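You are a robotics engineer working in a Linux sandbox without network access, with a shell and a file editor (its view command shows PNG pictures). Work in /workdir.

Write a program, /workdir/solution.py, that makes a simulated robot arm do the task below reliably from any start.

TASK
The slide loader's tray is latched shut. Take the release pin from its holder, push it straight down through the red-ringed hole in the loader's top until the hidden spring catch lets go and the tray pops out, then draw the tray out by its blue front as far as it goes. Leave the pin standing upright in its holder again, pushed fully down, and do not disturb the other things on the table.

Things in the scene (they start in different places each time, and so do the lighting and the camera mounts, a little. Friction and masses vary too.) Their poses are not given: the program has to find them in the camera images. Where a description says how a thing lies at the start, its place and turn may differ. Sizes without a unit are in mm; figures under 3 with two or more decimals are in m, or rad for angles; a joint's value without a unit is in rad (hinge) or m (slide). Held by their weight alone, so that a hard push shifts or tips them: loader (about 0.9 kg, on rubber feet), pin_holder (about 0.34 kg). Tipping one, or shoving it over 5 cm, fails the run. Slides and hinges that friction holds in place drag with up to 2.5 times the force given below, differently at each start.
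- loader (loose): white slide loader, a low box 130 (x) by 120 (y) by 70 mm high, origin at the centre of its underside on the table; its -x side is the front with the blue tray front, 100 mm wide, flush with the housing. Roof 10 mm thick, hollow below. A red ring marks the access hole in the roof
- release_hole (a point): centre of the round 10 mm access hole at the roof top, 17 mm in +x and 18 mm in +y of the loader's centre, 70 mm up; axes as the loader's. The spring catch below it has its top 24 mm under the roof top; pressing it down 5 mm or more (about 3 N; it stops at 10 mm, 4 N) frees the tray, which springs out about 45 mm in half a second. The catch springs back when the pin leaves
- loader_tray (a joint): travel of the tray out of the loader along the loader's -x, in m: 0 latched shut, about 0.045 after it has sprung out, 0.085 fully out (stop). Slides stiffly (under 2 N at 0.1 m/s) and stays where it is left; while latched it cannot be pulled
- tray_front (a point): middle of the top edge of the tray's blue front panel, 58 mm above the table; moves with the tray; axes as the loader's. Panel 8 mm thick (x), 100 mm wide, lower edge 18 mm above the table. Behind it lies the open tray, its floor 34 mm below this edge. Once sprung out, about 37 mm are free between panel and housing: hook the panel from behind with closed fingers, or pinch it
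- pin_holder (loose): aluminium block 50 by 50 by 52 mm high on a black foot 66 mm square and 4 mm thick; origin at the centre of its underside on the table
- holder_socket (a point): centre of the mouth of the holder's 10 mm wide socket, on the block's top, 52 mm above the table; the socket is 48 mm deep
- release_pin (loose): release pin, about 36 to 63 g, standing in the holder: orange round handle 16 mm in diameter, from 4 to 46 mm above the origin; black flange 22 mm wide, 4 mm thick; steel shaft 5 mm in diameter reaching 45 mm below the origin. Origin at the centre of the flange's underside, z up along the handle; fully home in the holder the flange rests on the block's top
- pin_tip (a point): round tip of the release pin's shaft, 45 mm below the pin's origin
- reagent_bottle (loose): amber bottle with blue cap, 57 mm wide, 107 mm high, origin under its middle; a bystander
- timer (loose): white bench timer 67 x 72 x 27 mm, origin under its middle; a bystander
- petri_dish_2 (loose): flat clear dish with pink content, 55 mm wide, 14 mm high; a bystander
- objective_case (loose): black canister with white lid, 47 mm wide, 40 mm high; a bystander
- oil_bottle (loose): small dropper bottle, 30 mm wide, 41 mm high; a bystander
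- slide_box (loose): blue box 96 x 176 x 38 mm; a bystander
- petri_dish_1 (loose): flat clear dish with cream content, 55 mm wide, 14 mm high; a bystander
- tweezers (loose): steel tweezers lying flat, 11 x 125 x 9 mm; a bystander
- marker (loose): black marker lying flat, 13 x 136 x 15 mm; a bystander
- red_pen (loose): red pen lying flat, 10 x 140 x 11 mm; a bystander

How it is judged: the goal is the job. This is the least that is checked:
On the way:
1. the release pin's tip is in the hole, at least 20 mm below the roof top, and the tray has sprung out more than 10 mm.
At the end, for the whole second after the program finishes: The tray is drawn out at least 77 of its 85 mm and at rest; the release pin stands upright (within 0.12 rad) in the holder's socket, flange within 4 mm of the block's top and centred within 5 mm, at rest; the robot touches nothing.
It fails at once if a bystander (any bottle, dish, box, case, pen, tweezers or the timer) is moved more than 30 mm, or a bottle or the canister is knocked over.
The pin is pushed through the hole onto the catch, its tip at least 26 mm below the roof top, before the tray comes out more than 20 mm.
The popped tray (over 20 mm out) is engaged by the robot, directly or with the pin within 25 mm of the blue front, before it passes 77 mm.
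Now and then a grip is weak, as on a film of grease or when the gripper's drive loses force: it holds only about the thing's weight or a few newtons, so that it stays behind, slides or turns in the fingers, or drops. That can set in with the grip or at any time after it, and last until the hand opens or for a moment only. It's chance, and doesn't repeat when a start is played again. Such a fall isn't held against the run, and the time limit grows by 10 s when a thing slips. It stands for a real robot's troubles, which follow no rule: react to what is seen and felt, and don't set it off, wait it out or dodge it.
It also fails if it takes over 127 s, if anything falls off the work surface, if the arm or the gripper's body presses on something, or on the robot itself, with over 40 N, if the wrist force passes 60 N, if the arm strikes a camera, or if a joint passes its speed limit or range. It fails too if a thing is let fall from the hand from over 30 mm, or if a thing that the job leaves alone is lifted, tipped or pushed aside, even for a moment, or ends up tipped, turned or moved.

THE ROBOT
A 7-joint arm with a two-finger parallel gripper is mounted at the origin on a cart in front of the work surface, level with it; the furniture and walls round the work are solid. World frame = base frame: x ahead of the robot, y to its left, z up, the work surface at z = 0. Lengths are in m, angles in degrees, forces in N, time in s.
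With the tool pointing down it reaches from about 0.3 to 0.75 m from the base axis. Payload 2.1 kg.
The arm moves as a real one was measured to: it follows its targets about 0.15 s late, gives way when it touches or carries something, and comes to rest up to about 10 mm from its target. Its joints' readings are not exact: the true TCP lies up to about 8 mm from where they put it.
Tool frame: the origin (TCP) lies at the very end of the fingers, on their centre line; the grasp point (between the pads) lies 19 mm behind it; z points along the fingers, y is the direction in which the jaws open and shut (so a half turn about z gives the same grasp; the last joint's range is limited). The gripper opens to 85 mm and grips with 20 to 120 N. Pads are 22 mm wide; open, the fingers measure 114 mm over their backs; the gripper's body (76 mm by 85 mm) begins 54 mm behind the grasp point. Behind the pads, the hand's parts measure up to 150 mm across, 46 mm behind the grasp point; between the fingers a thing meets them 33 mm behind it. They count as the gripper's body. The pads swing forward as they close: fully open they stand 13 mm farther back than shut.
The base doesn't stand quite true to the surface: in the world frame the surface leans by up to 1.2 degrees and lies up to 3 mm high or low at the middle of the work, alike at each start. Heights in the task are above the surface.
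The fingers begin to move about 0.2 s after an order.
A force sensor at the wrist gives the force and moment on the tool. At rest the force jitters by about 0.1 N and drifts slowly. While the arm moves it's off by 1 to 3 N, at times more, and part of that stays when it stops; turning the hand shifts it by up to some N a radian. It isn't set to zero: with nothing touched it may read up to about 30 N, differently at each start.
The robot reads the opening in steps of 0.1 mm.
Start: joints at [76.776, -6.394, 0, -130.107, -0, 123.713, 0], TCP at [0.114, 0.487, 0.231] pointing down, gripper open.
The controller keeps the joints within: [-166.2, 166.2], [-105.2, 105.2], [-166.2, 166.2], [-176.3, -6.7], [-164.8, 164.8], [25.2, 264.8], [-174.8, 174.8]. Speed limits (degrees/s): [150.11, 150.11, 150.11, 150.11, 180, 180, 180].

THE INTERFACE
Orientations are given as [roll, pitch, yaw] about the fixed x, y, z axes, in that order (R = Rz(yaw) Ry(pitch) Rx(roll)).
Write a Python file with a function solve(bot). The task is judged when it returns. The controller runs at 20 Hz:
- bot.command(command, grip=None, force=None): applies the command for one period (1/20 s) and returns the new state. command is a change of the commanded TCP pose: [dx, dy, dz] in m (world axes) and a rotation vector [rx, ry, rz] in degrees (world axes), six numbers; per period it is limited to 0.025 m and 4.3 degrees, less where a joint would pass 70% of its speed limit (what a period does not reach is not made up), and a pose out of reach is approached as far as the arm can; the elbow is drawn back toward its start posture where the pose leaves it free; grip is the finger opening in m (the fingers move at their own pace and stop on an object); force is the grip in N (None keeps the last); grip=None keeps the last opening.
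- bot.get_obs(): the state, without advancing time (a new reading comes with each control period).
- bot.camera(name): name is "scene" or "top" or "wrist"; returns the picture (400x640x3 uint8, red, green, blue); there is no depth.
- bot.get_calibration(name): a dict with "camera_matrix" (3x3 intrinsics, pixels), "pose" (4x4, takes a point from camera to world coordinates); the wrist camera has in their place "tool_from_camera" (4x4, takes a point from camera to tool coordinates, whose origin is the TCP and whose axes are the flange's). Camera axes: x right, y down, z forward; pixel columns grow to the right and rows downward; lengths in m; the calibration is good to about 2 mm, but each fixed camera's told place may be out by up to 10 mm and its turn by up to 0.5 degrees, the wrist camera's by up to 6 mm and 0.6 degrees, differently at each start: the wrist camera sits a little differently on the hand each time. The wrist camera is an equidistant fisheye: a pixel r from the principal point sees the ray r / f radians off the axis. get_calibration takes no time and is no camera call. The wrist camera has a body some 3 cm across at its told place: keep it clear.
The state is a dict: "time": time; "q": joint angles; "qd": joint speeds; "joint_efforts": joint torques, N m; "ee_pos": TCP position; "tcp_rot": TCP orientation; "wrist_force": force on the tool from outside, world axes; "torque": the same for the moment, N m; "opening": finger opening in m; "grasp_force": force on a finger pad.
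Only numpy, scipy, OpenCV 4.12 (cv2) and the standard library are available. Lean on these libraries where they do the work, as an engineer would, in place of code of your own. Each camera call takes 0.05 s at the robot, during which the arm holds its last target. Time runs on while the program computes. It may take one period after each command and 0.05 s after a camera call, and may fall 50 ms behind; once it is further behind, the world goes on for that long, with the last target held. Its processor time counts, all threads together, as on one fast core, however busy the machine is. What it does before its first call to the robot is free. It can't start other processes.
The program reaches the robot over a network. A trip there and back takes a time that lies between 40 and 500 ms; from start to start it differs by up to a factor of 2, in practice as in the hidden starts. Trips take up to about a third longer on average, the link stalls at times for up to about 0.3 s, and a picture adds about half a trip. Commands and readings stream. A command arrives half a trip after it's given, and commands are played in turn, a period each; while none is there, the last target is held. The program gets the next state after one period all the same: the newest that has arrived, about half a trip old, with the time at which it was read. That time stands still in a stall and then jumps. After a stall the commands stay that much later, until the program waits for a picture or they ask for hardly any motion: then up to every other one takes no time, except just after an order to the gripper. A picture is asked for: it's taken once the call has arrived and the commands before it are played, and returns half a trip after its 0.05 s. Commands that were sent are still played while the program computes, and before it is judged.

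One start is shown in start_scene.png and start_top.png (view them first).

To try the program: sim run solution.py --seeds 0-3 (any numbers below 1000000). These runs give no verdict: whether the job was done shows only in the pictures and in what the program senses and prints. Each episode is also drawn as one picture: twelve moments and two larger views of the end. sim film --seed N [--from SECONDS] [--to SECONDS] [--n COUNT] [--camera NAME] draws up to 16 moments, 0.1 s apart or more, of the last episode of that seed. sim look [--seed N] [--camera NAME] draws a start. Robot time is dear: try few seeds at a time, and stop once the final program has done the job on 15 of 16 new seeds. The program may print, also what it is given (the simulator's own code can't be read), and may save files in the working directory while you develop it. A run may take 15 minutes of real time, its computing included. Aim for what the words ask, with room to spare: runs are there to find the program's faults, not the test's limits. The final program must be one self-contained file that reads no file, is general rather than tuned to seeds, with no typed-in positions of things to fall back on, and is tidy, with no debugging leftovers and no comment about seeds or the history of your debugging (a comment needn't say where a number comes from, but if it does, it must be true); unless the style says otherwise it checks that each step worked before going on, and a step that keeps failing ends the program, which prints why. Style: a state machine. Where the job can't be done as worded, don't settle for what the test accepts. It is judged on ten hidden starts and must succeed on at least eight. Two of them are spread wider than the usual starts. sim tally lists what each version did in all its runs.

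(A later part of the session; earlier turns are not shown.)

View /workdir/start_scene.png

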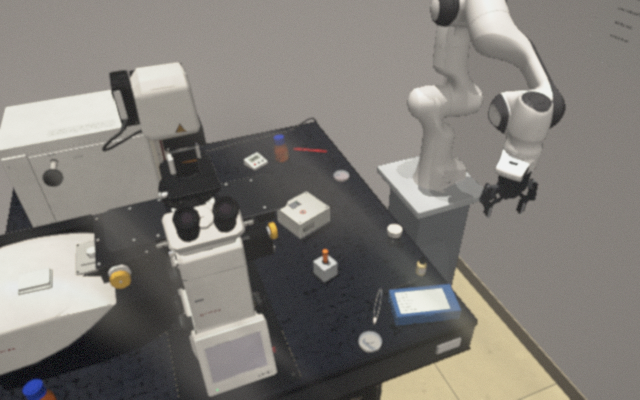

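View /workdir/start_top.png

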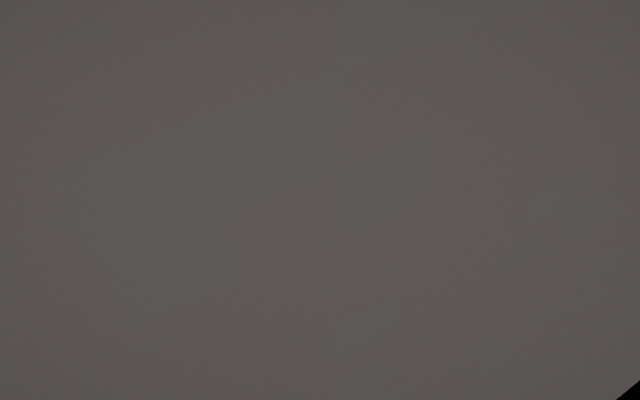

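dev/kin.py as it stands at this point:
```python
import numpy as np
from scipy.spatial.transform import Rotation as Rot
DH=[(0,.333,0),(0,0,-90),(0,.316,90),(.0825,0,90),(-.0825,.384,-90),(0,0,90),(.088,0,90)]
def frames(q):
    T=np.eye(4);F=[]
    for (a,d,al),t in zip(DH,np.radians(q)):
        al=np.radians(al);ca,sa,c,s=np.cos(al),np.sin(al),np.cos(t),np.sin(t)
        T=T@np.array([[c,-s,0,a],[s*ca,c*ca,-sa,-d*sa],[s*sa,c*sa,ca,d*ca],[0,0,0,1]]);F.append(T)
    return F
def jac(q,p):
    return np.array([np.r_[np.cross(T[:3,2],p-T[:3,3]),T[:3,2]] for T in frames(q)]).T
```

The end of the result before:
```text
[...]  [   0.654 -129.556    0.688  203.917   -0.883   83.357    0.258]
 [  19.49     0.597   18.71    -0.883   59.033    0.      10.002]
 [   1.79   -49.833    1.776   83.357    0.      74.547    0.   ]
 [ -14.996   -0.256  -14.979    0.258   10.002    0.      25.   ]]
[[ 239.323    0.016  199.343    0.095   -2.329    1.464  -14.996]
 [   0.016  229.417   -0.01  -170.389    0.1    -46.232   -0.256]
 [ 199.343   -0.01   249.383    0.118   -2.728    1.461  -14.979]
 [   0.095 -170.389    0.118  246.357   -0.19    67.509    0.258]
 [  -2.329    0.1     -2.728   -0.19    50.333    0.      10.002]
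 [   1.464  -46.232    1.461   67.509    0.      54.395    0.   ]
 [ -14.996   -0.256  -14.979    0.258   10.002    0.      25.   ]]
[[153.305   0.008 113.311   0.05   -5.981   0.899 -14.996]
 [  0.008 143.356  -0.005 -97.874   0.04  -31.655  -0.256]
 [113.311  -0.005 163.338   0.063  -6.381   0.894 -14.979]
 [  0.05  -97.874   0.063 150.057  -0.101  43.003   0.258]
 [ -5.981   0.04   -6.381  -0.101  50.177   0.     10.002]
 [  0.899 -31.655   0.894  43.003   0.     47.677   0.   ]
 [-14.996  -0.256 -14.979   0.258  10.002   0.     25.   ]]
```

```bash
cd /workdir; cat > dev/v4.py <<'E'
import pickle,sys; sys.path.insert(0,'dev')
from kin import *
np.set_printoptions(precision=2,suppress=True,linewidth=190)
def Kq(q):
    T=frames(q)[-1];J=jac(q,T[:3,3]+.107*T[:3,2])
    return np.diag([40,30,50,25,35,25,10])+J.T@np.diag([750]*3+[15]*3)@J
for f,lag in (('id',6),('s1252_1',8)):
    L=pickle.load(open(f'data/{f}.pkl','rb'))['log']; P=np.array([np.r_[l[0],l[1]] for l in L]); q=np.array([l[2]['q'] for l in L])
    for i in range(30,len(L)-lag-1):
        if np.abs(P[i-9:i]-P[i]).max()<1e-9 and np.abs(P[i+1]-P[i]).max()>1e-9:
            p,r,_=L[i];s=L[i+lag-2][2]
            e=np.r_[p-s['ee_pos'],(Rot.from_euler('xyz',r,degrees=True)*Rot.from_euler('xyz',s['tcp_rot'],degrees=True).inv()).as_rotvec()]
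            le=np.linalg.pinv(jac(s['q'],s['ee_pos']))@e
            mv=s['q']-q[i-14+lag]
            print(i,Kq(s['q'])@le,np.sign(mv)*(abs(mv)>.05),s['joint_efforts'][[0,2,4,6]],p)
E
python3 dev/v4.py
```

```text
100 [ 0.05  0.31 -0.62  1.08  0.48 -0.26 -0.23] [-1.  1.  1.  1.  1. -0. -1.] [-1.18  3.32  1.71 -0.36] [0.4 0.  0.3]
155 [-0.07  0.52 -0.53  0.93  0.63  0.85 -0.29] [-1.  1.  1.  1.  1.  0. -1.] [-1.19  1.36  1.56 -0.38] [0.46 0.05 0.22]
210 [-0.36  0.51 -0.47  0.98  0.82  0.87  0.43] [-1.  0.  1. -0.  1.  0.  1.] [-1.27  0.64  1.65  0.36] [ 0.46 -0.05  0.22]
305 [ 0.68  0.5   0.59  1.07  0.91  0.94 -0.35] [-0. -0.  0. -0.  0.  0.  0.] [ 0.55  0.58  1.53 -0.36] [0.5  0.   0.17]
331 [ 0.52  0.57  0.43  1.09  0.92  0.95 -0.34] [ 1.  0.  1.  0. -0.  0.  0.] [ 0.49  0.24  1.53 -0.37] [0.5  0.01 0.17]
371 [-0.78  0.55 -0.9   1.02  0.89  0.92 -0.23] [-1. -0. -1.  0.  0. -0. -0.] [-1.14 -0.63  1.54 -0.26] [ 0.5  -0.01  0.17]
397 [ 0.51  0.55  0.42  1.    0.91  0.92 -0.33] [ 1. -0.  1.  0.  0.  0. -0.] [ 0.45  0.33  1.54 -0.35] [0.5  0.   0.17]
423 [ 0.48  0.47  0.48  1.03  0.91  0.91 -0.33] [-0.  1. -0.  1.  0.  0.  0.] [ 0.44  0.33  1.48 -0.36] [ 0.49 -0.    0.15]
463 [ 0.55 -1.92  0.43  0.58  0.92  0.81 -0.33] [ 0. -1. -0.  0.  0.  0.  0.] [ 0.5   0.29  1.53 -0.36] [0.51 0.   0.19]
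489 [ 0.51  0.16  0.43  0.34  0.91  0.73 -0.33] [ 0.  1.  0. -0.  0.  0. -0.] [ 0.5   0.28  1.52 -0.37] [0.5  0.   0.17]
515 [ 0.53 -0.08  0.46  0.9   0.91  0.9  -0.33] [-0. -0. -0.  1. -0. -0.  0.] [ 0.52  0.28  1.53 -0.34] [ 0.52 -0.    0.18]
555 [ 0.5   0.39  0.44 -0.08  0.92  0.61 -0.33] [ 0. -0.  0. -1.  0.  0.  0.] [ 0.49  0.26  1.51 -0.35] [0.48 0.   0.16]
581 [ 0.51 -0.38  0.44  0.86  0.91  0.85 -0.33] [ 0. -0.  0.  1.  0.  0.  0.] [ 0.5   0.24  1.5  -0.35] [0.5  0.   0.17]
607 [ 0.55 -0.31  0.48  0.71  0.97  0.83 -0.32] [-0.  0. -0.  0.  1. -0. -0.] [ 0.6   0.25  1.57 -0.35] [0.5  0.01 0.17]
647 [ 0.33 -0.38  0.35  0.87 -0.86  0.84 -0.36] [-0.  0. -0. -0. -1.  0. -0.] [ 0.29  0.13 -0.28 -0.37] [ 0.5  -0.01  0.17]
673 [ 0.29 -0.37  0.24  0.86  0.96  0.84  0.01] [0. 0. 0. 0. 1. 0. 0.] [ 0.3   0.06  1.55 -0.02] [0.5  0.   0.17]
699 [ 0.32 -0.29  0.27  0.94  0.96  1.01 -0.01] [ 0. -0. -0. -0.  0.  1.  0.] [ 0.31  0.08  1.53 -0.02] [0.51 0.   0.17]
739 [ 0.23  0.38  0.19 -0.18  0.92 -0.74  0.02] [-0.  0. -0. -0. -0. -1.  0.] [ 0.2  -0.    1.49 -0.  ] [ 0.49 -0.    0.17]
765 [ 0.28 -0.45  0.24  0.98  0.93  0.98  0.01] [ 0.  0. -0.  1.  0.  1.  0.] [0.29 0.05 1.55 0.  ] [0.5  0.   0.17]
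791 [ 0.08 -0.46  0.07  0.9   0.95  0.98  0.4 ] [ 0.  0. -0. -0.  0.  0.  1.] [ 0.1  -0.11  1.52  0.38] [ 0.5  -0.    0.17]
831 [ 0.45 -0.39  0.39  0.98  0.72  0.92 -0.35] [ 0.  0. -0. -0.  0. -0. -1.] [ 0.45  0.17  1.34 -0.39] [0.5  0.   0.17]
857 [ 0.   -0.42 -0.01  0.95  0.96  0.95  0.4 ] [ 0. -0. -0.  0. -0.  0.  1.] [ 0.08 -0.17  1.54  0.35] [0.5  0.   0.17]
883 [0.03 0.52 0.04 1.08 0.95 0.64 0.39] [-0.  1. -0.  1.  0.  0. -0.] [ 0.05 -0.16  1.53  0.39] [0.52 0.   0.17]
923 [ 0.01 -2.17 -0.03 -0.27  0.96  0.9   0.39] [ 0. -1.  0. -1. -0. -0.  0.] [ 0.05 -0.22  1.52  0.37] [0.49 0.   0.17]
949 [ 0.03  0.56 -0.    1.11  0.95  0.8   0.39] [-0.  1.  0.  1. -0. -0.  0.] [ 0.07 -0.2   1.55  0.37] [0.5  0.   0.17]
975 [0.42 0.65 0.41 1.09 0.95 0.79 0.39] [1. 0. 1. 0. 0. 0. 1.] [0.44 0.19 1.55 0.4 ] [0.5  0.02 0.17]
1015 [-0.72  0.63 -0.83  1.09  0.55  0.8  -0.35] [-1.  0. -1.  0.  0. -0. -1.] [-1.05 -0.55  1.18 -0.37] [ 0.5  -0.02  0.17]
1041 [0.47 0.61 0.45 1.03 0.89 0.78 0.28] [ 1.  0.  1. -0.  0. -0.  0.] [0.42 0.31 1.48 0.24] [0.5  0.   0.17]
1067 [ 0.5  -2.06  0.48  0.98  0.9  -0.64  0.28] [ 0. -0. -0.  1. -0.  0. -0.] [0.45 0.28 1.48 0.25] [0.5  0.   0.19]
1107 [ 0.43  0.31  0.44 -0.06  0.88  0.97  0.29] [-0.  1.  0. -1. -0.  1.  0.] [0.47 0.25 1.44 0.26] [0.5  0.   0.15]
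45 [-0.01 -0.02 -0.01  0.02 -0.    0.01  0.  ] [ 0.  0.  0. -0.  0.  0. -0.] [-0.02 -0.13  0.68 -0.02] [0.11 0.49 0.23]
120 [ 0.06  0.29 -0.61  1.1   0.48 -0.26 -0.23] [-1.  1.  1.  1.  1.  0. -1.] [-1.21  3.35  1.71 -0.37] [0.4 0.  0.3]
159 [-0.09 -0.11 -0.64  0.64  0.62  0.94 -0.27] [-1.  1.  1.  0.  1.  1. -1.] [-1.22  1.44  1.62 -0.36] [0.44 0.   0.22]
173 [-0.1   0.38 -0.67  0.94  0.61  0.97 -0.28] [-1.  0.  1.  0.  1.  1. -1.] [-1.25  1.3   1.6  -0.36] [0.44 0.   0.22]
187 [-0.09  0.51 -0.65  1.14  0.63  0.97 -0.28] [-1.  1.  1.  1.  1.  1. -1.] [-1.25  1.13  1.62 -0.38] [0.44 0.   0.22]
201 [-0.11  0.46 -0.65  1.17  0.64  0.96 -0.28] [-1.  1.  1.  1.  1.  0. -1.] [-1.24  0.96  1.62 -0.37] [0.45 0.   0.22]
215 [-0.1   0.24 -0.64  0.57  0.64  0.79 -0.28] [-1.  0.  1. -0.  1.  0. -1.] [-1.23  0.87  1.63 -0.36] [0.44 0.   0.22]
229 [-0.12  0.01 -0.64 -0.01  0.63  0.62 -0.28] [-1.  0.  1.  0.  1. -0. -1.] [-1.21  0.78  1.63 -0.37] [0.44 0.   0.22]
243 [-0.11 -0.48 -0.62 -0.19  0.63  0.55 -0.28] [-1. -0.  1. -1.  1.  0. -1.] [-1.21  0.75  1.64 -0.37] [0.44 0.   0.22]
257 [-0.11 -0.44 -0.59 -0.22  0.64  0.55 -0.22] [-1.  0.  1.  0.  1. -0. -0.] [-1.16  0.73  1.62 -0.34] [0.44 0.   0.22]
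271 [-0.14 -0.44 -0.58 -0.2   0.65  0.55 -0.16] [-1.  0.  1. -0.  1. -0.  0.] [-1.2   0.68  1.64 -0.26] [0.44 0.   0.22]
285 [-0.15 -0.42 -0.55 -0.21  0.66  0.55 -0.09] [-1. -0.  1.  0.  1. -0. -0.] [-1.22  0.58  1.63 -0.18] [0.44 0.01 0.22]
299 [-0.08 -0.42 -0.53 -0.22  0.61  0.55 -0.2 ] [-1. -0. -0. -0.  0.  0. -0.] [-1.15  0.58  1.57 -0.3 ] [0.44 0.   0.22]
313 [-0.09 -0.44 -0.57 -0.22  0.57  0.55 -0.28] [-1.  0.  0.  0. -0. -0. -1.] [-1.13  0.54  1.56 -0.38] [0.44 0.   0.22]
327 [-0.1  -0.43 -0.59 -0.22  0.57  0.55 -0.28] [-1.  0.  0.  0. -0. -0. -1.] [-1.13  0.52  1.51 -0.36] [0.44 0.   0.22]
391 [-0.27  0.1  -0.48  1.03  0.87  0.87 -0.33] [-1.  0.  1. -0.  0.  0. -0.] [-1.26  0.62  1.55 -0.36] [0.48 0.   0.16]
436 [ 0.18 -0.63  0.14  0.96  0.69 -0.68  0.37] [ 1.  0. -1.  1.  0. -1.  1.] [ 0.85 -1.44  1.19  0.39] [0.44 0.2  0.2 ]
```

```bash
cd /workdir; cat > dev/vis.py <<'E'
import cv2
import numpy as np
from scipy.optimize import least_squares
from scipy.spatial.transform import Rotation as Rot
MM=1e-3
X,Y,Z=np.eye(3)
def unit(v): return v/np.linalg.norm(v,axis=-1,keepdims=True)
def pose(R,p):
    T=np.eye(4);T[:3,:3]=R;T[:3,3]=p;return T
def apply(T,P): return P@T[:3,:3].T+T[:3,3]
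def tool_pose(s): return pose(Rot.from_euler('xyz',s['tcp_rot'],degrees=True).as_matrix(),s['ee_pos'])
def flat_pose(x,y,z,yaw): return pose(Rot.from_euler('z',yaw).as_matrix(),[x,y,z])
class View:
    def __init__(s,img,state,K,mount):
        s.img=img;s.K=K;s.mount=mount;s.tool=tool_pose(state);s.opening=state['opening'];s.ch={}
    def channel(s,n):
        if n not in s.ch:
            r,g,b=cv2.split(s.img.astype('f4'))
            s.ch[n]={'light':lambda:(r+g+b)/3,'red':lambda:r-(g+b)/2,'orange':lambda:200*(r-b)/(r+b+30),'blue':lambda:200*(b-r)/(r+b+30),'warm':lambda:r}[n]()
        return s.ch[n]
    @property
    def cam(s): return s.tool@s.mount
    def project(s,P):
        T=s.cam;p=(P-T[:3,3])@T[:3,:3];r=np.hypot(p[...,0],p[...,1])+1e-12
        return p[...,:2]*(s.K[0,0]*np.arctan2(r,p[...,2])/r)[...,None]+s.K[:2,2]
    def ray(s,uv):
        d=(np.asarray(uv,float)-s.K[:2,2])/s.K[0,0];a=np.linalg.norm(d,axis=-1,keepdims=True)+1e-12
        return np.concatenate([d/a*np.sin(a),np.cos(a)],-1)@s.cam[:3,:3].T
    def on_plane(s,uv,z):
        d=s.ray(uv);c=s.cam[:3,3];return c+d*((z-c[2])/d[...,2:])
    def sample(s,n,uv):
        return cv2.remap(s.channel(n),uv.astype('f4'),None,cv2.INTER_LINEAR,borderMode=cv2.BORDER_REPLICATE)
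E
cat > dev/v5.py <<'E'
import pickle,sys; sys.path.insert(0,'dev')
from vis import *
np.set_printoptions(precision=2,suppress=True,linewidth=190)
out=[]
for f in ('id','s1252_1','s1253_0'):
    D=pickle.load(open(f'data/{f}.pkl','rb'));c=D['cal']['wrist'];row=[]
    for tag,cam,im,s in D['shots']:
        if tag in('start','closed'):
            v=View(im,s,c['camera_matrix'],c['tool_from_camera'])
            y,z=np.meshgrid(np.arange(60,-60,-.125)*MM,np.arange(10,-60,-.125)*MM)
            P=apply(v.tool,np.stack([0*y-.011,y,z],-1))
            r=cv2.remap(im,v.project(P).astype('f4'),None,cv2.INTER_CUBIC)[:,:,::-1]
            r=(255*(r/255.)**.6).astype('u1').copy()
            for k in range(0,960,80): r[:,k]//=2
            for k in range(0,560,80): r[k]//=2
            row.append(r)
    out.append(np.hstack(row))
cv2.imwrite('m.png',np.vstack(out))
E
python3 dev/v5.py
```

View /workdir/m.png

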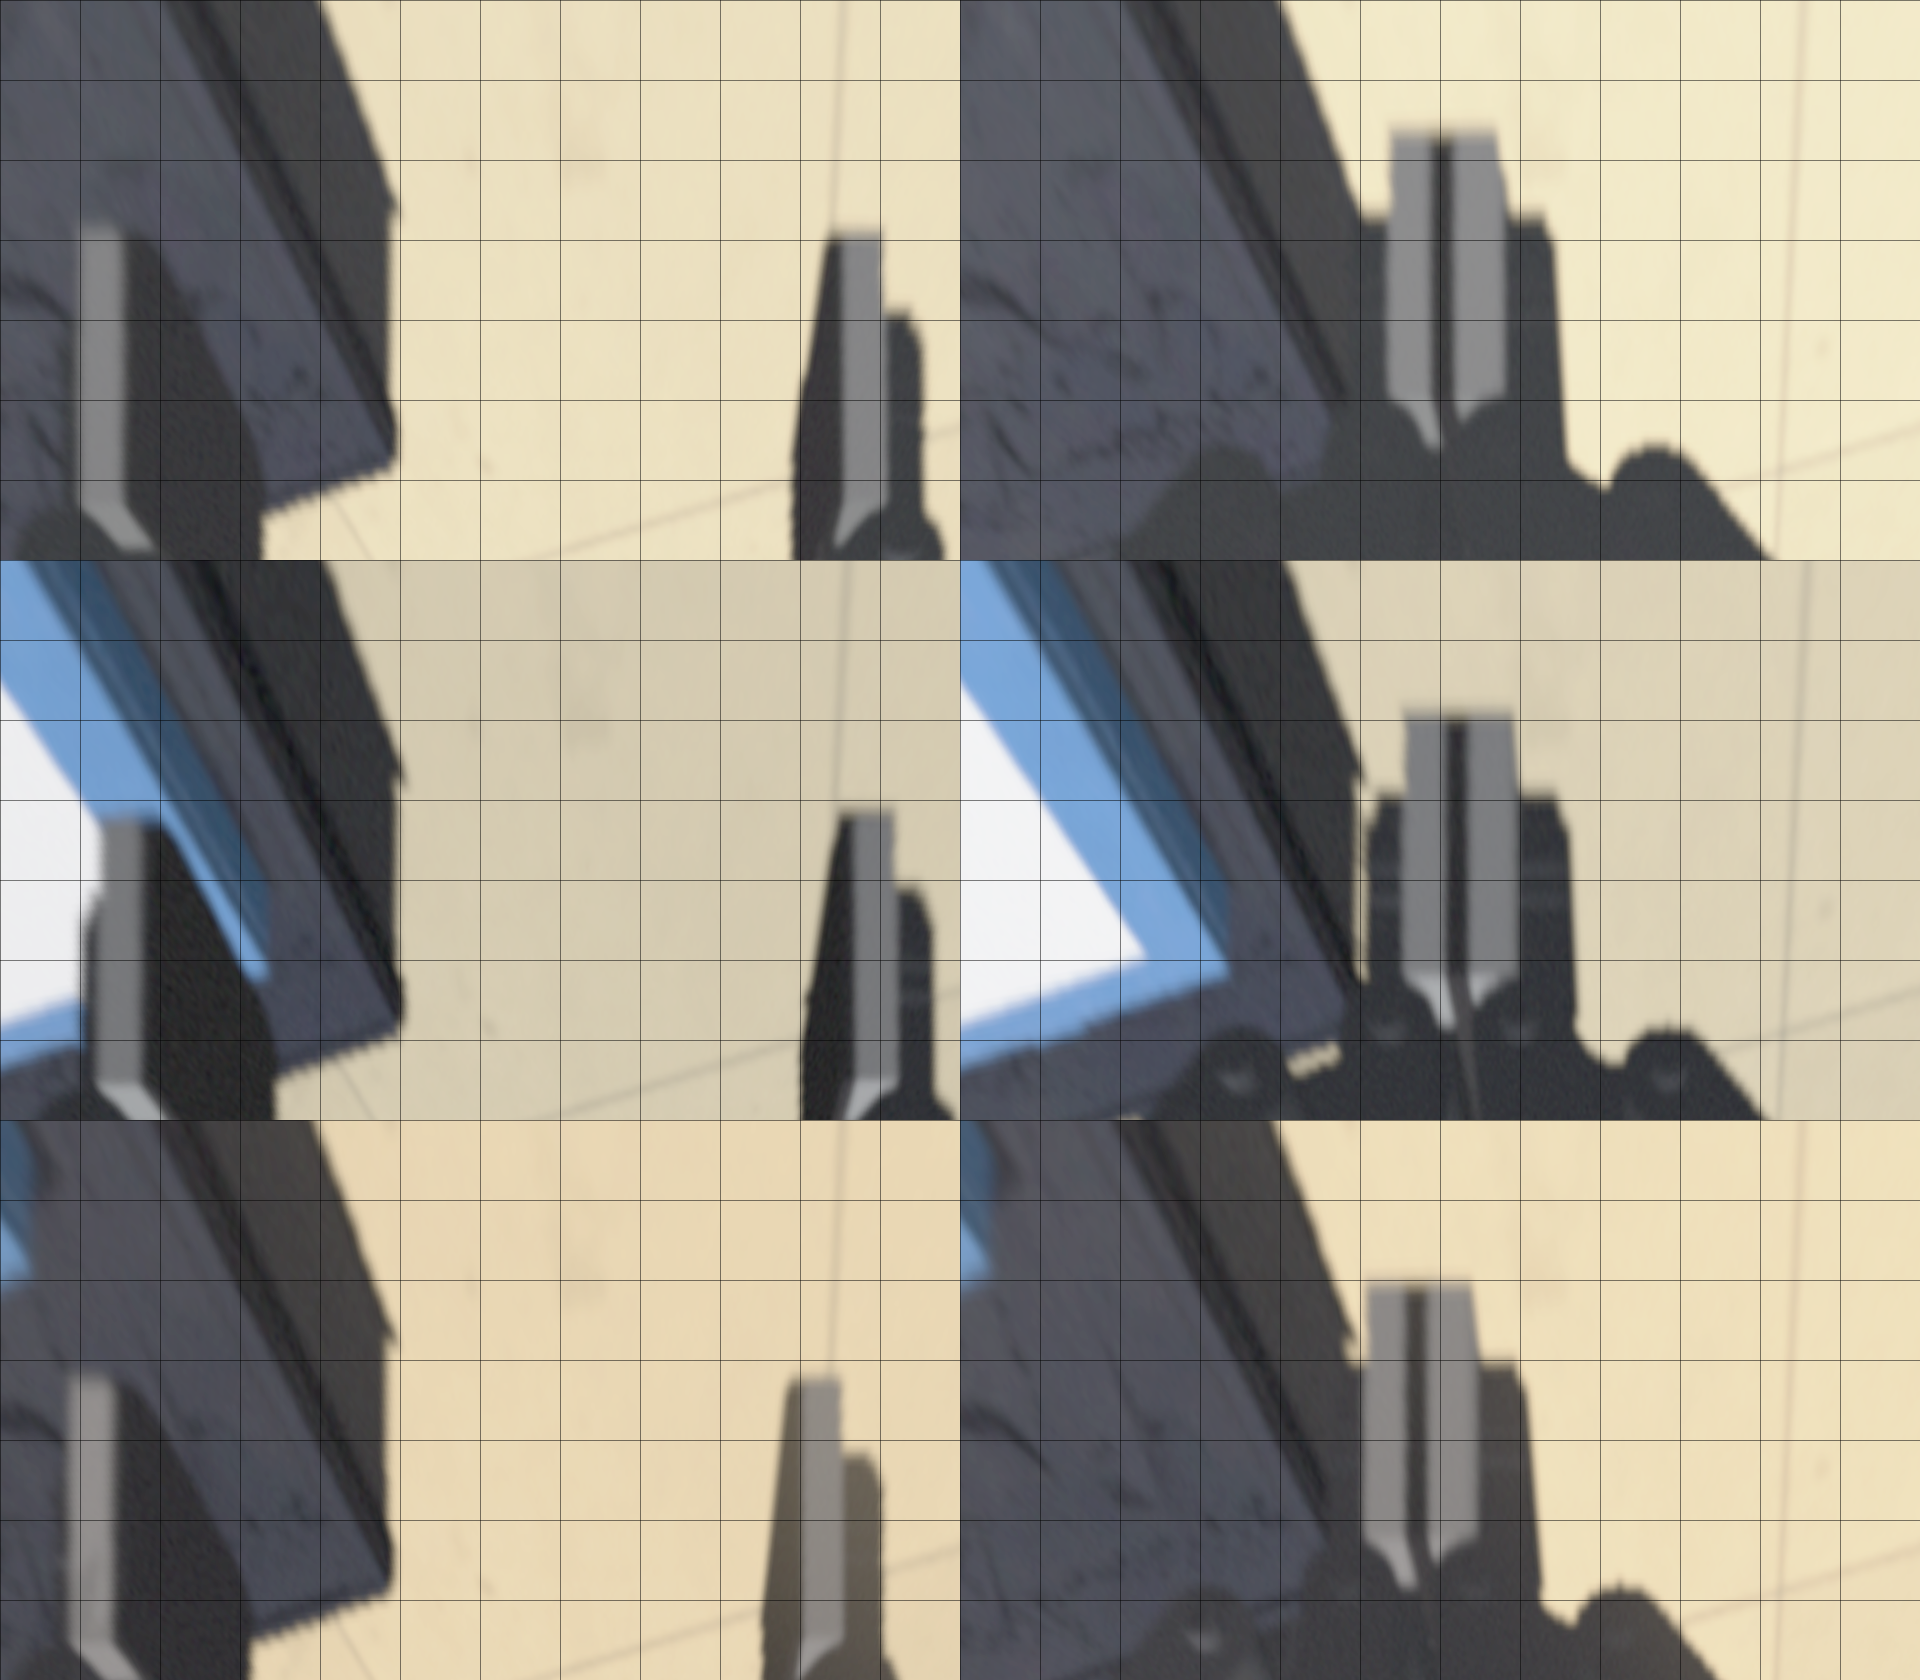

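```bash
cd /workdir; cat >> dev/vis.py <<'E'
    def clear(s,P):
        c=s.mount[:3,3];d=apply(np.linalg.inv(s.tool),P)-c
        near=c+d*((-.013-c[0])/np.maximum(d[:,:1],1e-6));far=c+d*((.012-c[0])/np.maximum(d[:,:1],1e-6))
        tips=0.002-0.013*(s.opening/.085)**2
        gap=s.opening/2-.003
        free=(near[:,2]>tips)|((abs(near[:,1])<gap)&(abs(far[:,1])<gap)&(near[:,2]>-.055))|(d[:,0]<-.013-c[0])
        uv=s.project(P)
        return free&(uv>4).all(1)&(uv<[635,395]).all(1)

def segment(a,b,n):
    a,b=np.array(a,float),np.array(b,float);u=(np.arange(n)[:,None]+.5)/n
    return a+u*(b-a),np.tile(unit(b-a),(n,1))
def rectangle(hx,hy,z,n):
    c=[(hx,hy,z),(-hx,hy,z),(-hx,-hy,z),(hx,-hy,z)]
    return tuple(np.vstack(k) for k in zip(*[segment(c[i],c[(i+1)%4],n) for i in range(4)]))
def circle(c,r,n):
    a=np.arange(n)*2*np.pi/n
    return np.array(c)+r*np.c_[np.cos(a),np.sin(a),0*a],np.c_[-np.sin(a),np.cos(a),0*a]
def find_edges(view,P,T,chan,kind,reach,floor):
    uv=view.project(P);t=unit(view.project(P+1e-4*T)-uv);n=np.c_[-t[:,1],t[:,0]]   # outward for anticlockwise
    off=np.arange(-reach-2,reach+2.01,.5)
    g=uv[:,None]+off[:,None]*n[:,None]
    prof=sum(view.sample(chan,g+k*t[:,None]) for k in(-1,0,1))/3
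    if kind=='line': resp=prof[:,4:-4]-np.maximum(prof[:,:-8],prof[:,8:])*0-(prof[:,:-8]+prof[:,8:])/2
    else: resp=(prof[:,2:-6]-prof[:,6:-2])*(1 if kind=='bright' else -1)
    off=off[4:-4]
    k=np.argmax((resp*np.exp(-.5*(off/reach)**2))[:,1:-1],1)+1;i=np.arange(len(P))
    a,b,c=resp[i,k-1],resp[i,k],resp[i,k+1]
    d=off[k]+.5*np.clip((a-c)/(2*np.minimum(a-2*b+c,-1e-6)),-1.5,1.5)
    return uv+d[:,None]*n,n,b>floor
def draw(view,Ps,s=1):
    im=cv2.resize(view.img[:,:,::-1],None,fx=s,fy=s,interpolation=cv2.INTER_CUBIC)
    for P in Ps:
        for u in view.project(P): cv2.circle(im,tuple(np.round((u+.5)*s-.5).astype(int)),1,(0,255,0),-1)
    return im
E
cat > dev/v6.py <<'E'
import pickle,sys; sys.path.insert(0,'dev')
from vis import *
np.set_printoptions(precision=2,suppress=True,linewidth=190)
def find_loader(v):
    res=.0015;xs=np.arange(.3,.75,res);ys=np.arange(-.4,.4,res)
    G=np.stack(np.meshgrid(xs,ys,[.07],indexing='ij'),-1)[:,:,0];uv=v.project(G)
    red=v.sample('red',uv);li=v.sample('light',uv)
    r=np.hypot(*np.mgrid[-12:13,-12:13])*res
    k=np.exp(-((r-.011)/.002)**2);k/=k.sum();k2=np.exp(-((r-.016)/.002)**2)+np.exp(-((r-.006)/.002)**2);k-=k2/k2.sum()
    sc=cv2.filter2D(red,-1,k)*cv2.blur(li,(25,25))/255
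    i=np.unravel_index(sc.argmax(),sc.shape);h=G[i]
    best=[]
    for yaw in np.radians(np.arange(-180,180,2)):
        R=flat_pose(*h[:2],0,yaw)
        a,b=[v.sample('light',v.project(apply(R,rectangle(.065+m,.06+m,.07,10)[0]-[.017,.018,0]))[None]) for m in(-.005,.005)]
        best.append((np.clip(a-b,-60,60).mean(),yaw))
    s,yaw=max(best);c=apply(flat_pose(*h[:2],0,yaw),-np.array([.017,.018,0]))
    return np.r_[c[:2],0,yaw],sc.max(),s
roof=rectangle(.065,.06,.07,25)
for f in ('id','s1252_1','s1253_0'):
    D=pickle.load(open(f'data/{f}.pkl','rb'));c=D['cal']['wrist'];K=c['camera_matrix'];M=c['tool_from_camera']
    V=[View(im,s,K,M) for tag,cam,im,s in D['shots'] if cam=='wrist' and s['time']>5]
    p0,a,b=find_loader(V[0]);print(p0*[1e3,1e3,1e3,57.3],a,b)
    for freeK in (0,1):
      x=np.r_[p0,np.zeros(13)];x[13]=.011
      sig=np.r_[1,1,1,1,.02,.02,[.01]*3,[.01]*3,1,1,[.03 if freeK else 1e-6]*3];x0=x.copy()
      def model(x):
        T=flat_pose(*x[:4]);T[:3,:3]=Rot.from_rotvec([x[4],x[5],0]).as_matrix()@T[:3,:3]
        for v in V:
            v.mount=pose(Rot.from_rotvec(x[9:12]).as_matrix()@M[:3,:3],M[:3,3]+x[6:9]);v.K=K.copy();v.K[0,0]*=1+x[14];v.K[:2,2]+=x[15:17]*300
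        ring=circle([.017,.018,.07],x[13],30)
        return [(apply(T,roof[0]),roof[1]@T[:3,:3].T,'light','bright'),(apply(T,ring[0]),ring[1]@T[:3,:3].T,'red','line')]
      for reach in (12,8,5,3,2,2):
        m=model(x);obs=[]
        for v in V:
            for k,(P,T,ch,kind) in enumerate(m):
                uv,n,ok=find_edges(v,P,T,ch,kind,reach,10);obs.append((v,k,uv,n,ok&v.clear(P)))
        def res(x):
            m=model(x)
            return np.r_[np.concatenate([(((v.project(m[k][0])-uv)*n).sum(1)+(x[12] if k==0 else 0))[ok] for v,k,uv,n,ok in obs]),(x-x0)/sig*.5]
        r=least_squares(res,x,loss='soft_l1',f_scale=.3,x_scale='jac');x=r.x
      print('loader',x[:3]*1e3,np.degrees(x[3:6]),'mount',x[6:9]*1e3,np.degrees(x[9:12]),'bias',x[12].round(2),'ring',(x[13]*1e3).round(2),'K',x[14:]*[100,300,300],'med',np.median(abs(r.fun)).round(3))
      if not freeK:
        m=model(x)
        if f=='id': cv2.imwrite('m.png',np.vstack([np.hstack([draw(v,[k[0][v.clear(k[0])] for k in m],1.5) for v in V[i:i+2]]) for i in(0,2)]))
        for tag,cam,im,s in D['shots']:
          if tag in('start','closed'):
            v=View(im,s,V[0].K,V[0].mount);v.tool=np.eye(4)
            ys=np.arange(-.055,.055,.0001);pr=v.sample('light',v.project(np.c_[0*ys-.011,ys,0*ys-(.028 if tag=='start' else .02)])[None])[0]
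            g=pr[8:]-pr[:-8];from scipy.signal import find_peaks
            print(tag,ys[4+find_peaks(abs(g),height=12,distance=12)[0]]*1e3,end=' z ')
            zs=np.arange(-.06,.02,.0001);pr=v.sample('light',v.project(np.c_[0*zs-.011,0*zs-s['opening']/2-.004,zs])[None])[0];g=pr[16:]-pr[:-16]
            print(zs[8+find_peaks(abs(g),height=12,distance=25)[0]]*1e3)
E
python3 dev/v6.py
```

View /workdir/m.png

```text
[444.94 389.02   0.   -68.01] 17.311708 13.191195
loader [445.98 413.92 -14.12] [-76.78  -0.65  11.77] mount [-0.17  0.11  0.68] [ 1.15  0.33 -0.19] bias -0.7 ring 0.11 K [-0. -0. -0.] med 0.302
start [-52.7 -47.7 -44.2   8.4  41.7  47. ] z [-58.4 -54.7 -20.5]
closed [-45.8 -16.4 -10.6  -4.5  -1.4   3.7  21.7] z [-41.5  -7.4]
loader [344.49 168.26 212.32] [-72.13  -2.1   -4.29] mount [-59.15  71.11   1.74] [-0.12  0.18  0.02] bias -1.6 ring 0.14 K [-62.67 129.34 -16.19] med 0.072
[ 564.18 -269.49    0.   -112.01] 15.122202 15.184065
loader [ 535.02 -184.56  -26.44] [-107.71   29.91    2.98] mount [0.13 0.22 1.04] [ 9.86 -0.98 -0.46] bias 0.35 ring 11.0 K [ 0. -0.  0.] med 0.301
start [-8.3 -3.1  8.9 12.  24.5 30.  32.3 53.9] z [-52.3]
closed [-37.5 -30.7 -24.  -21.3 -15.6 -10.9  -9.6  -0.9  12.2  21.3] z [-43.7]
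loader [ 534.19 -199.12  -26.11] [-99.87  28.24  10.83] mount [-0.05  0.2  -0.3 ] [ 0.07 -0.54 -1.6 ] bias 0.21 ring 11.0 K [  0.39 -37.47   6.36] med 0.354
[ 572.89 -376.37    0.   -154.01] 14.247466 20.248446
loader [ 570.5  -272.18  -43.54] [-103.28    2.98    0.52] mount [ 8.84 -0.54  4.99] [6.93 0.2  3.17] bias -0.04 ring 11.0 K [ 0. -0. -0.] med 0.138
start [-52.7 -51.5  -2.7   8.2  29.4  34.8] z [-38.4]
closed [-53.9 -52.7 -14.2 -13.  -11.6  -5.8  -3.4  11.1] z [-47.8 -27.  -22.4]
loader [ 497.57 -210.1   231.35] [-151.15   -0.      0.  ] mount [0.01 0.02 0.02] [0. 0. 0.] bias 0.0 ring 11.0 K [-0.    0.01 -0.01] med 0.0
```

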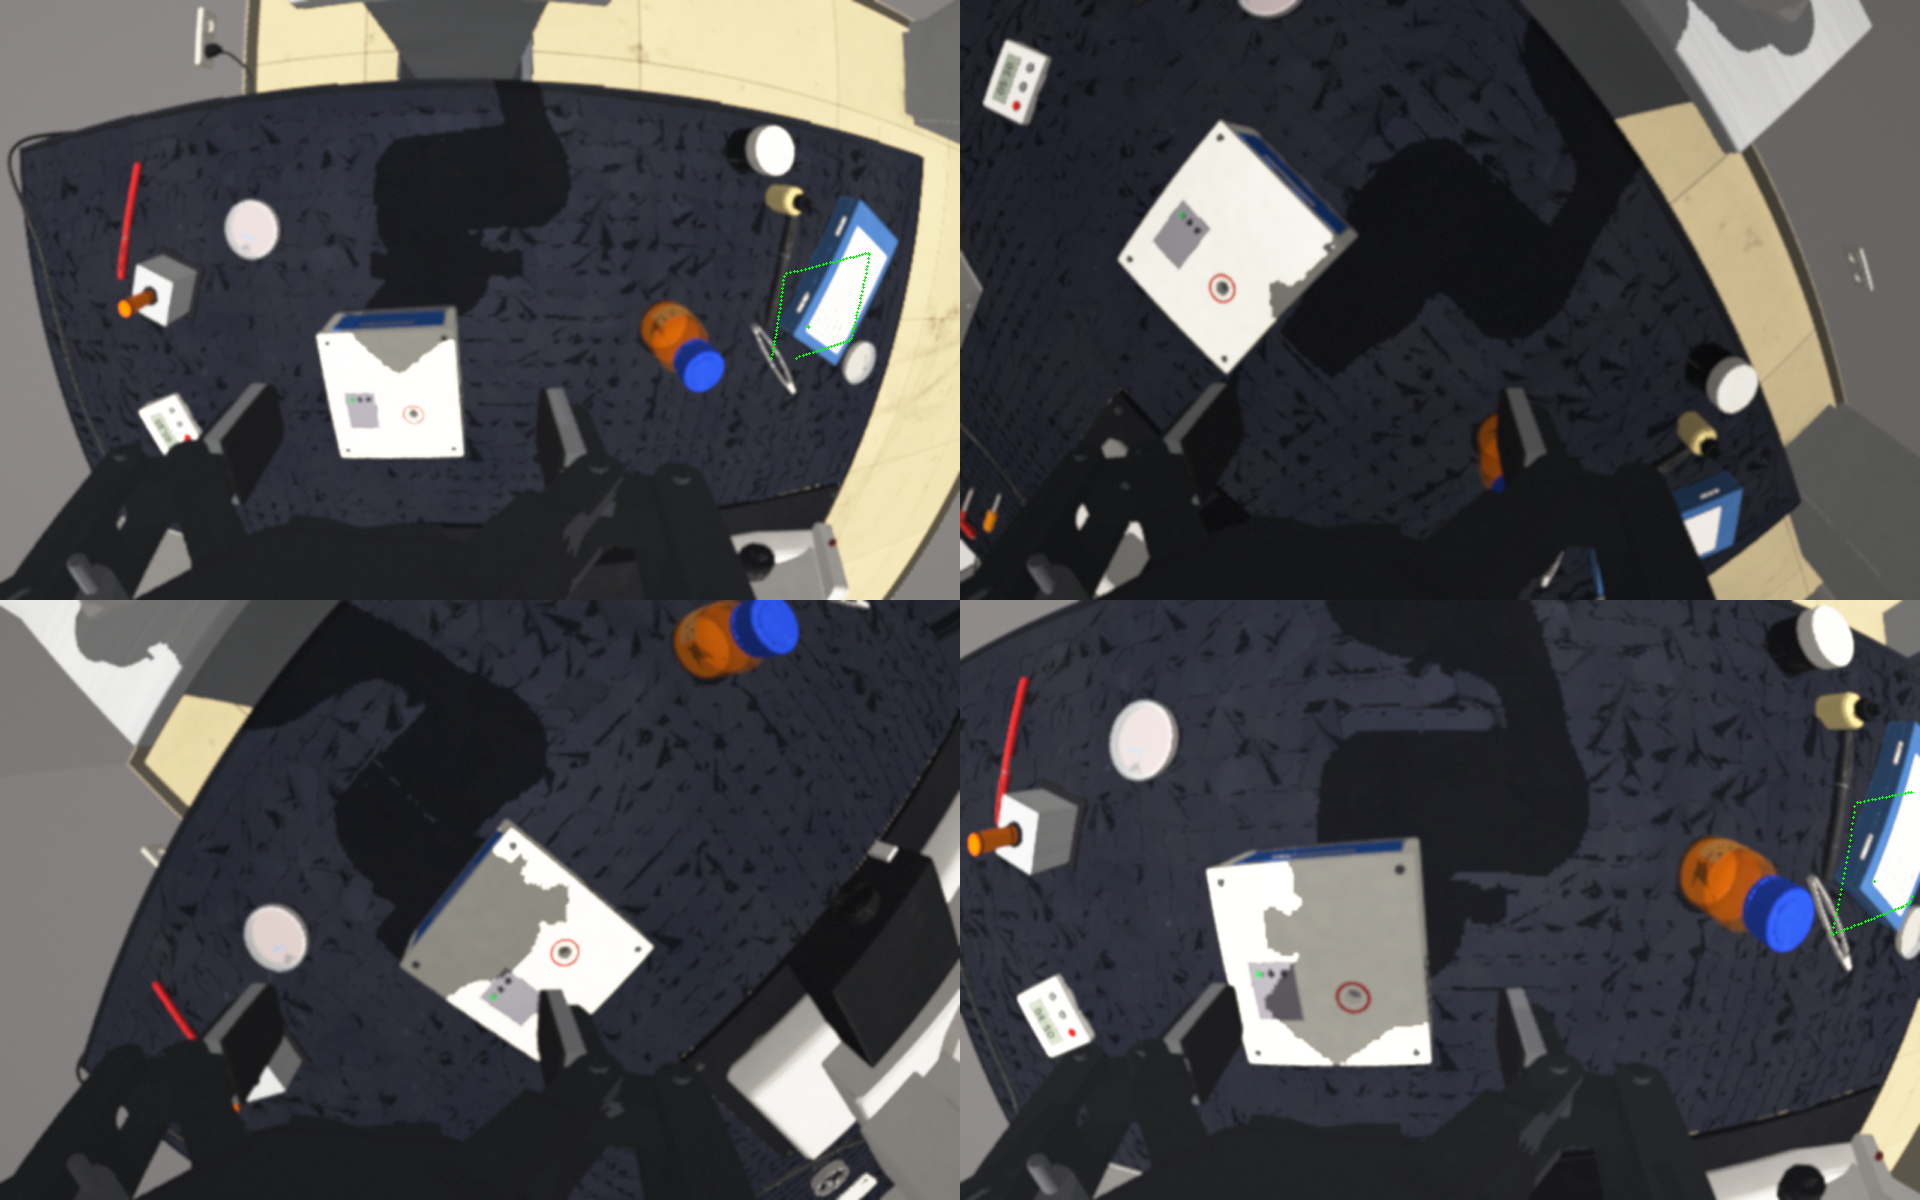

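```bash
cd /workdir; python3 - <<'E'
s=open('dev/v6.py').read()
a=s.index('def find_loader');b=s.index('roof=rect')
s=s[:a]+'''def find_loader(v):
    res=.0015;xs=np.arange(.3,.75,res);ys=np.arange(-.4,.4,res)
    G=np.stack(np.meshgrid(xs,ys,[.07],indexing='ij'),-1)[:,:,0];uv=v.project(G)
    red=np.clip(v.sample('red',uv),0,None);li=v.sample('light',uv)
    red=cv2.morphologyEx(red,cv2.MORPH_TOPHAT,np.ones((5,5),'u1'))
    red=np.minimum(red,25)
    r=np.hypot(*np.mgrid[-12:13,-12:13])*res
    k=np.exp(-((r-.011)/.002)**2);k/=k.sum();k2=np.exp(-((r-.017)/.002)**2)+np.exp(-((r-.005)/.002)**2);k-=k2/k2.sum()
    sc=cv2.filter2D(red,-1,k)
    pk=np.argwhere(sc==cv2.dilate(sc,np.ones((15,15),'u1')));pk=pk[np.argsort(-sc[tuple(pk.T)])[:6]]
    yaws=np.radians(np.arange(-180,180,2));Rs=Rot.from_euler('z',yaws[:,None]).as_matrix()
    best=[]
    for i in map(tuple,pk):
        h=G[i]
        a,b=[v.sample('light',v.project(h+(rectangle(.065+m,.06+m,0,10)[0]-[.017,.018,0])@Rs.transpose(0,2,1))) for m in(-.005,.005)]
        s=np.clip(a-b,-60,60).mean(1);j=s.argmax()
        best.append((s[j]*sc[i],s[j],sc[i],*(h-Rs[j]@[.017,.018,0])[:2],0,yaws[j]))
    print(np.array(sorted(best))[-2:])
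    b=max(best);return np.array(b[3:]),b[1],b[2]
'''+s[b:]
open('dev/v6.py','w').write(s)
E
python3 dev/v6.py
```

View /workdir/m.png

```text
[[ 86.05  14.9    5.78   0.62  -0.33   0.     1.88]
 [512.08  51.03  10.03   0.54  -0.06   0.     0.03]]
[537.14 -55.58   0.     2.  ] 51.034416 10.0340395
loader [ 530.43  -48.65 -113.73] [4.33 0.73 0.07] mount [  6.47   4.85 119.3 ] [ 0.93 -1.27 -1.32] bias 0.87 ring 9.29 K [ 0. -0.  0.] med 0.262
start [-49.2 -36.3 -30.5 -28.4  16.6  26.   36.8  38.5] z [-38.8  17.3]
closed [-48.3 -41.7 -27.2 -25.2  19.5  21.5  24.   25.6  32.6  34.7] z []
loader [ 528.15  -48.88 -146.41] [4.14 1.15 0.37] mount [  5.06   4.84 148.49] [-0.54 -0.12 -0.64] bias 0.31 ring 9.2 K [ 2.15 -8.01  6.47] med 0.195
[[ 19.22   3.77   5.09   0.33  -0.29   0.     1.47]
 [600.54  56.06  10.71   0.57  -0.02   0.    -0.14]]
[574.66 -16.46   0.    -8.  ] 56.06209 10.712126
loader [561.8    0.17 -59.22] [-5.67  1.6  -0.07] mount [-0.26 -3.54 64.89] [ 1.5  -0.88 -0.65] bias 0.9 ring 9.21 K [-0. -0. -0.] med 0.186
start [-48.2  24.6  33.1] z [-29.8  -1.3   3.5   8.2  10.7  18.6]
closed [-34.3 -31.8  53.5] z [-12.]
loader [ 432.42  141.36 -124.14] [-5.37  1.32 -0.09] mount [-126.7  -145.6   134.74] [-0.19 -2.17 -0.23] bias 1.26 ring 9.31 K [-2.61 -8.61 -4.54] med 0.217
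[[ 49.75   6.71   7.42   0.37   0.29   0.     1.71]
 [470.04  53.03   8.86   0.52   0.01   0.     0.35]]
[515.18   6.27   0.    20.  ] 53.032665 8.863235
loader [507.75 169.43 -61.71] [20.67  0.8   0.17] mount [   1.83 -153.98   60.05] [ 1.   -1.14 -0.65] bias 1.42 ring 9.38 K [-0.  0. -0.] med 0.321
start [-43.1 -41.6 -40. ] z [-57.8 -49.9 -25.9 -23.4 -18.8  -6.8]
closed [-47.9] z [-44.2 -41.5 -26.5  16. ]
loader [392.11 173.13 -83.99] [20.76  1.13  0.05] mount [-111.76 -156.62   91.59] [ 1.15 -2.12 -0.73] bias 1.42 ring 9.4 K [-2.54  0.23 -5.39] med 0.19
```

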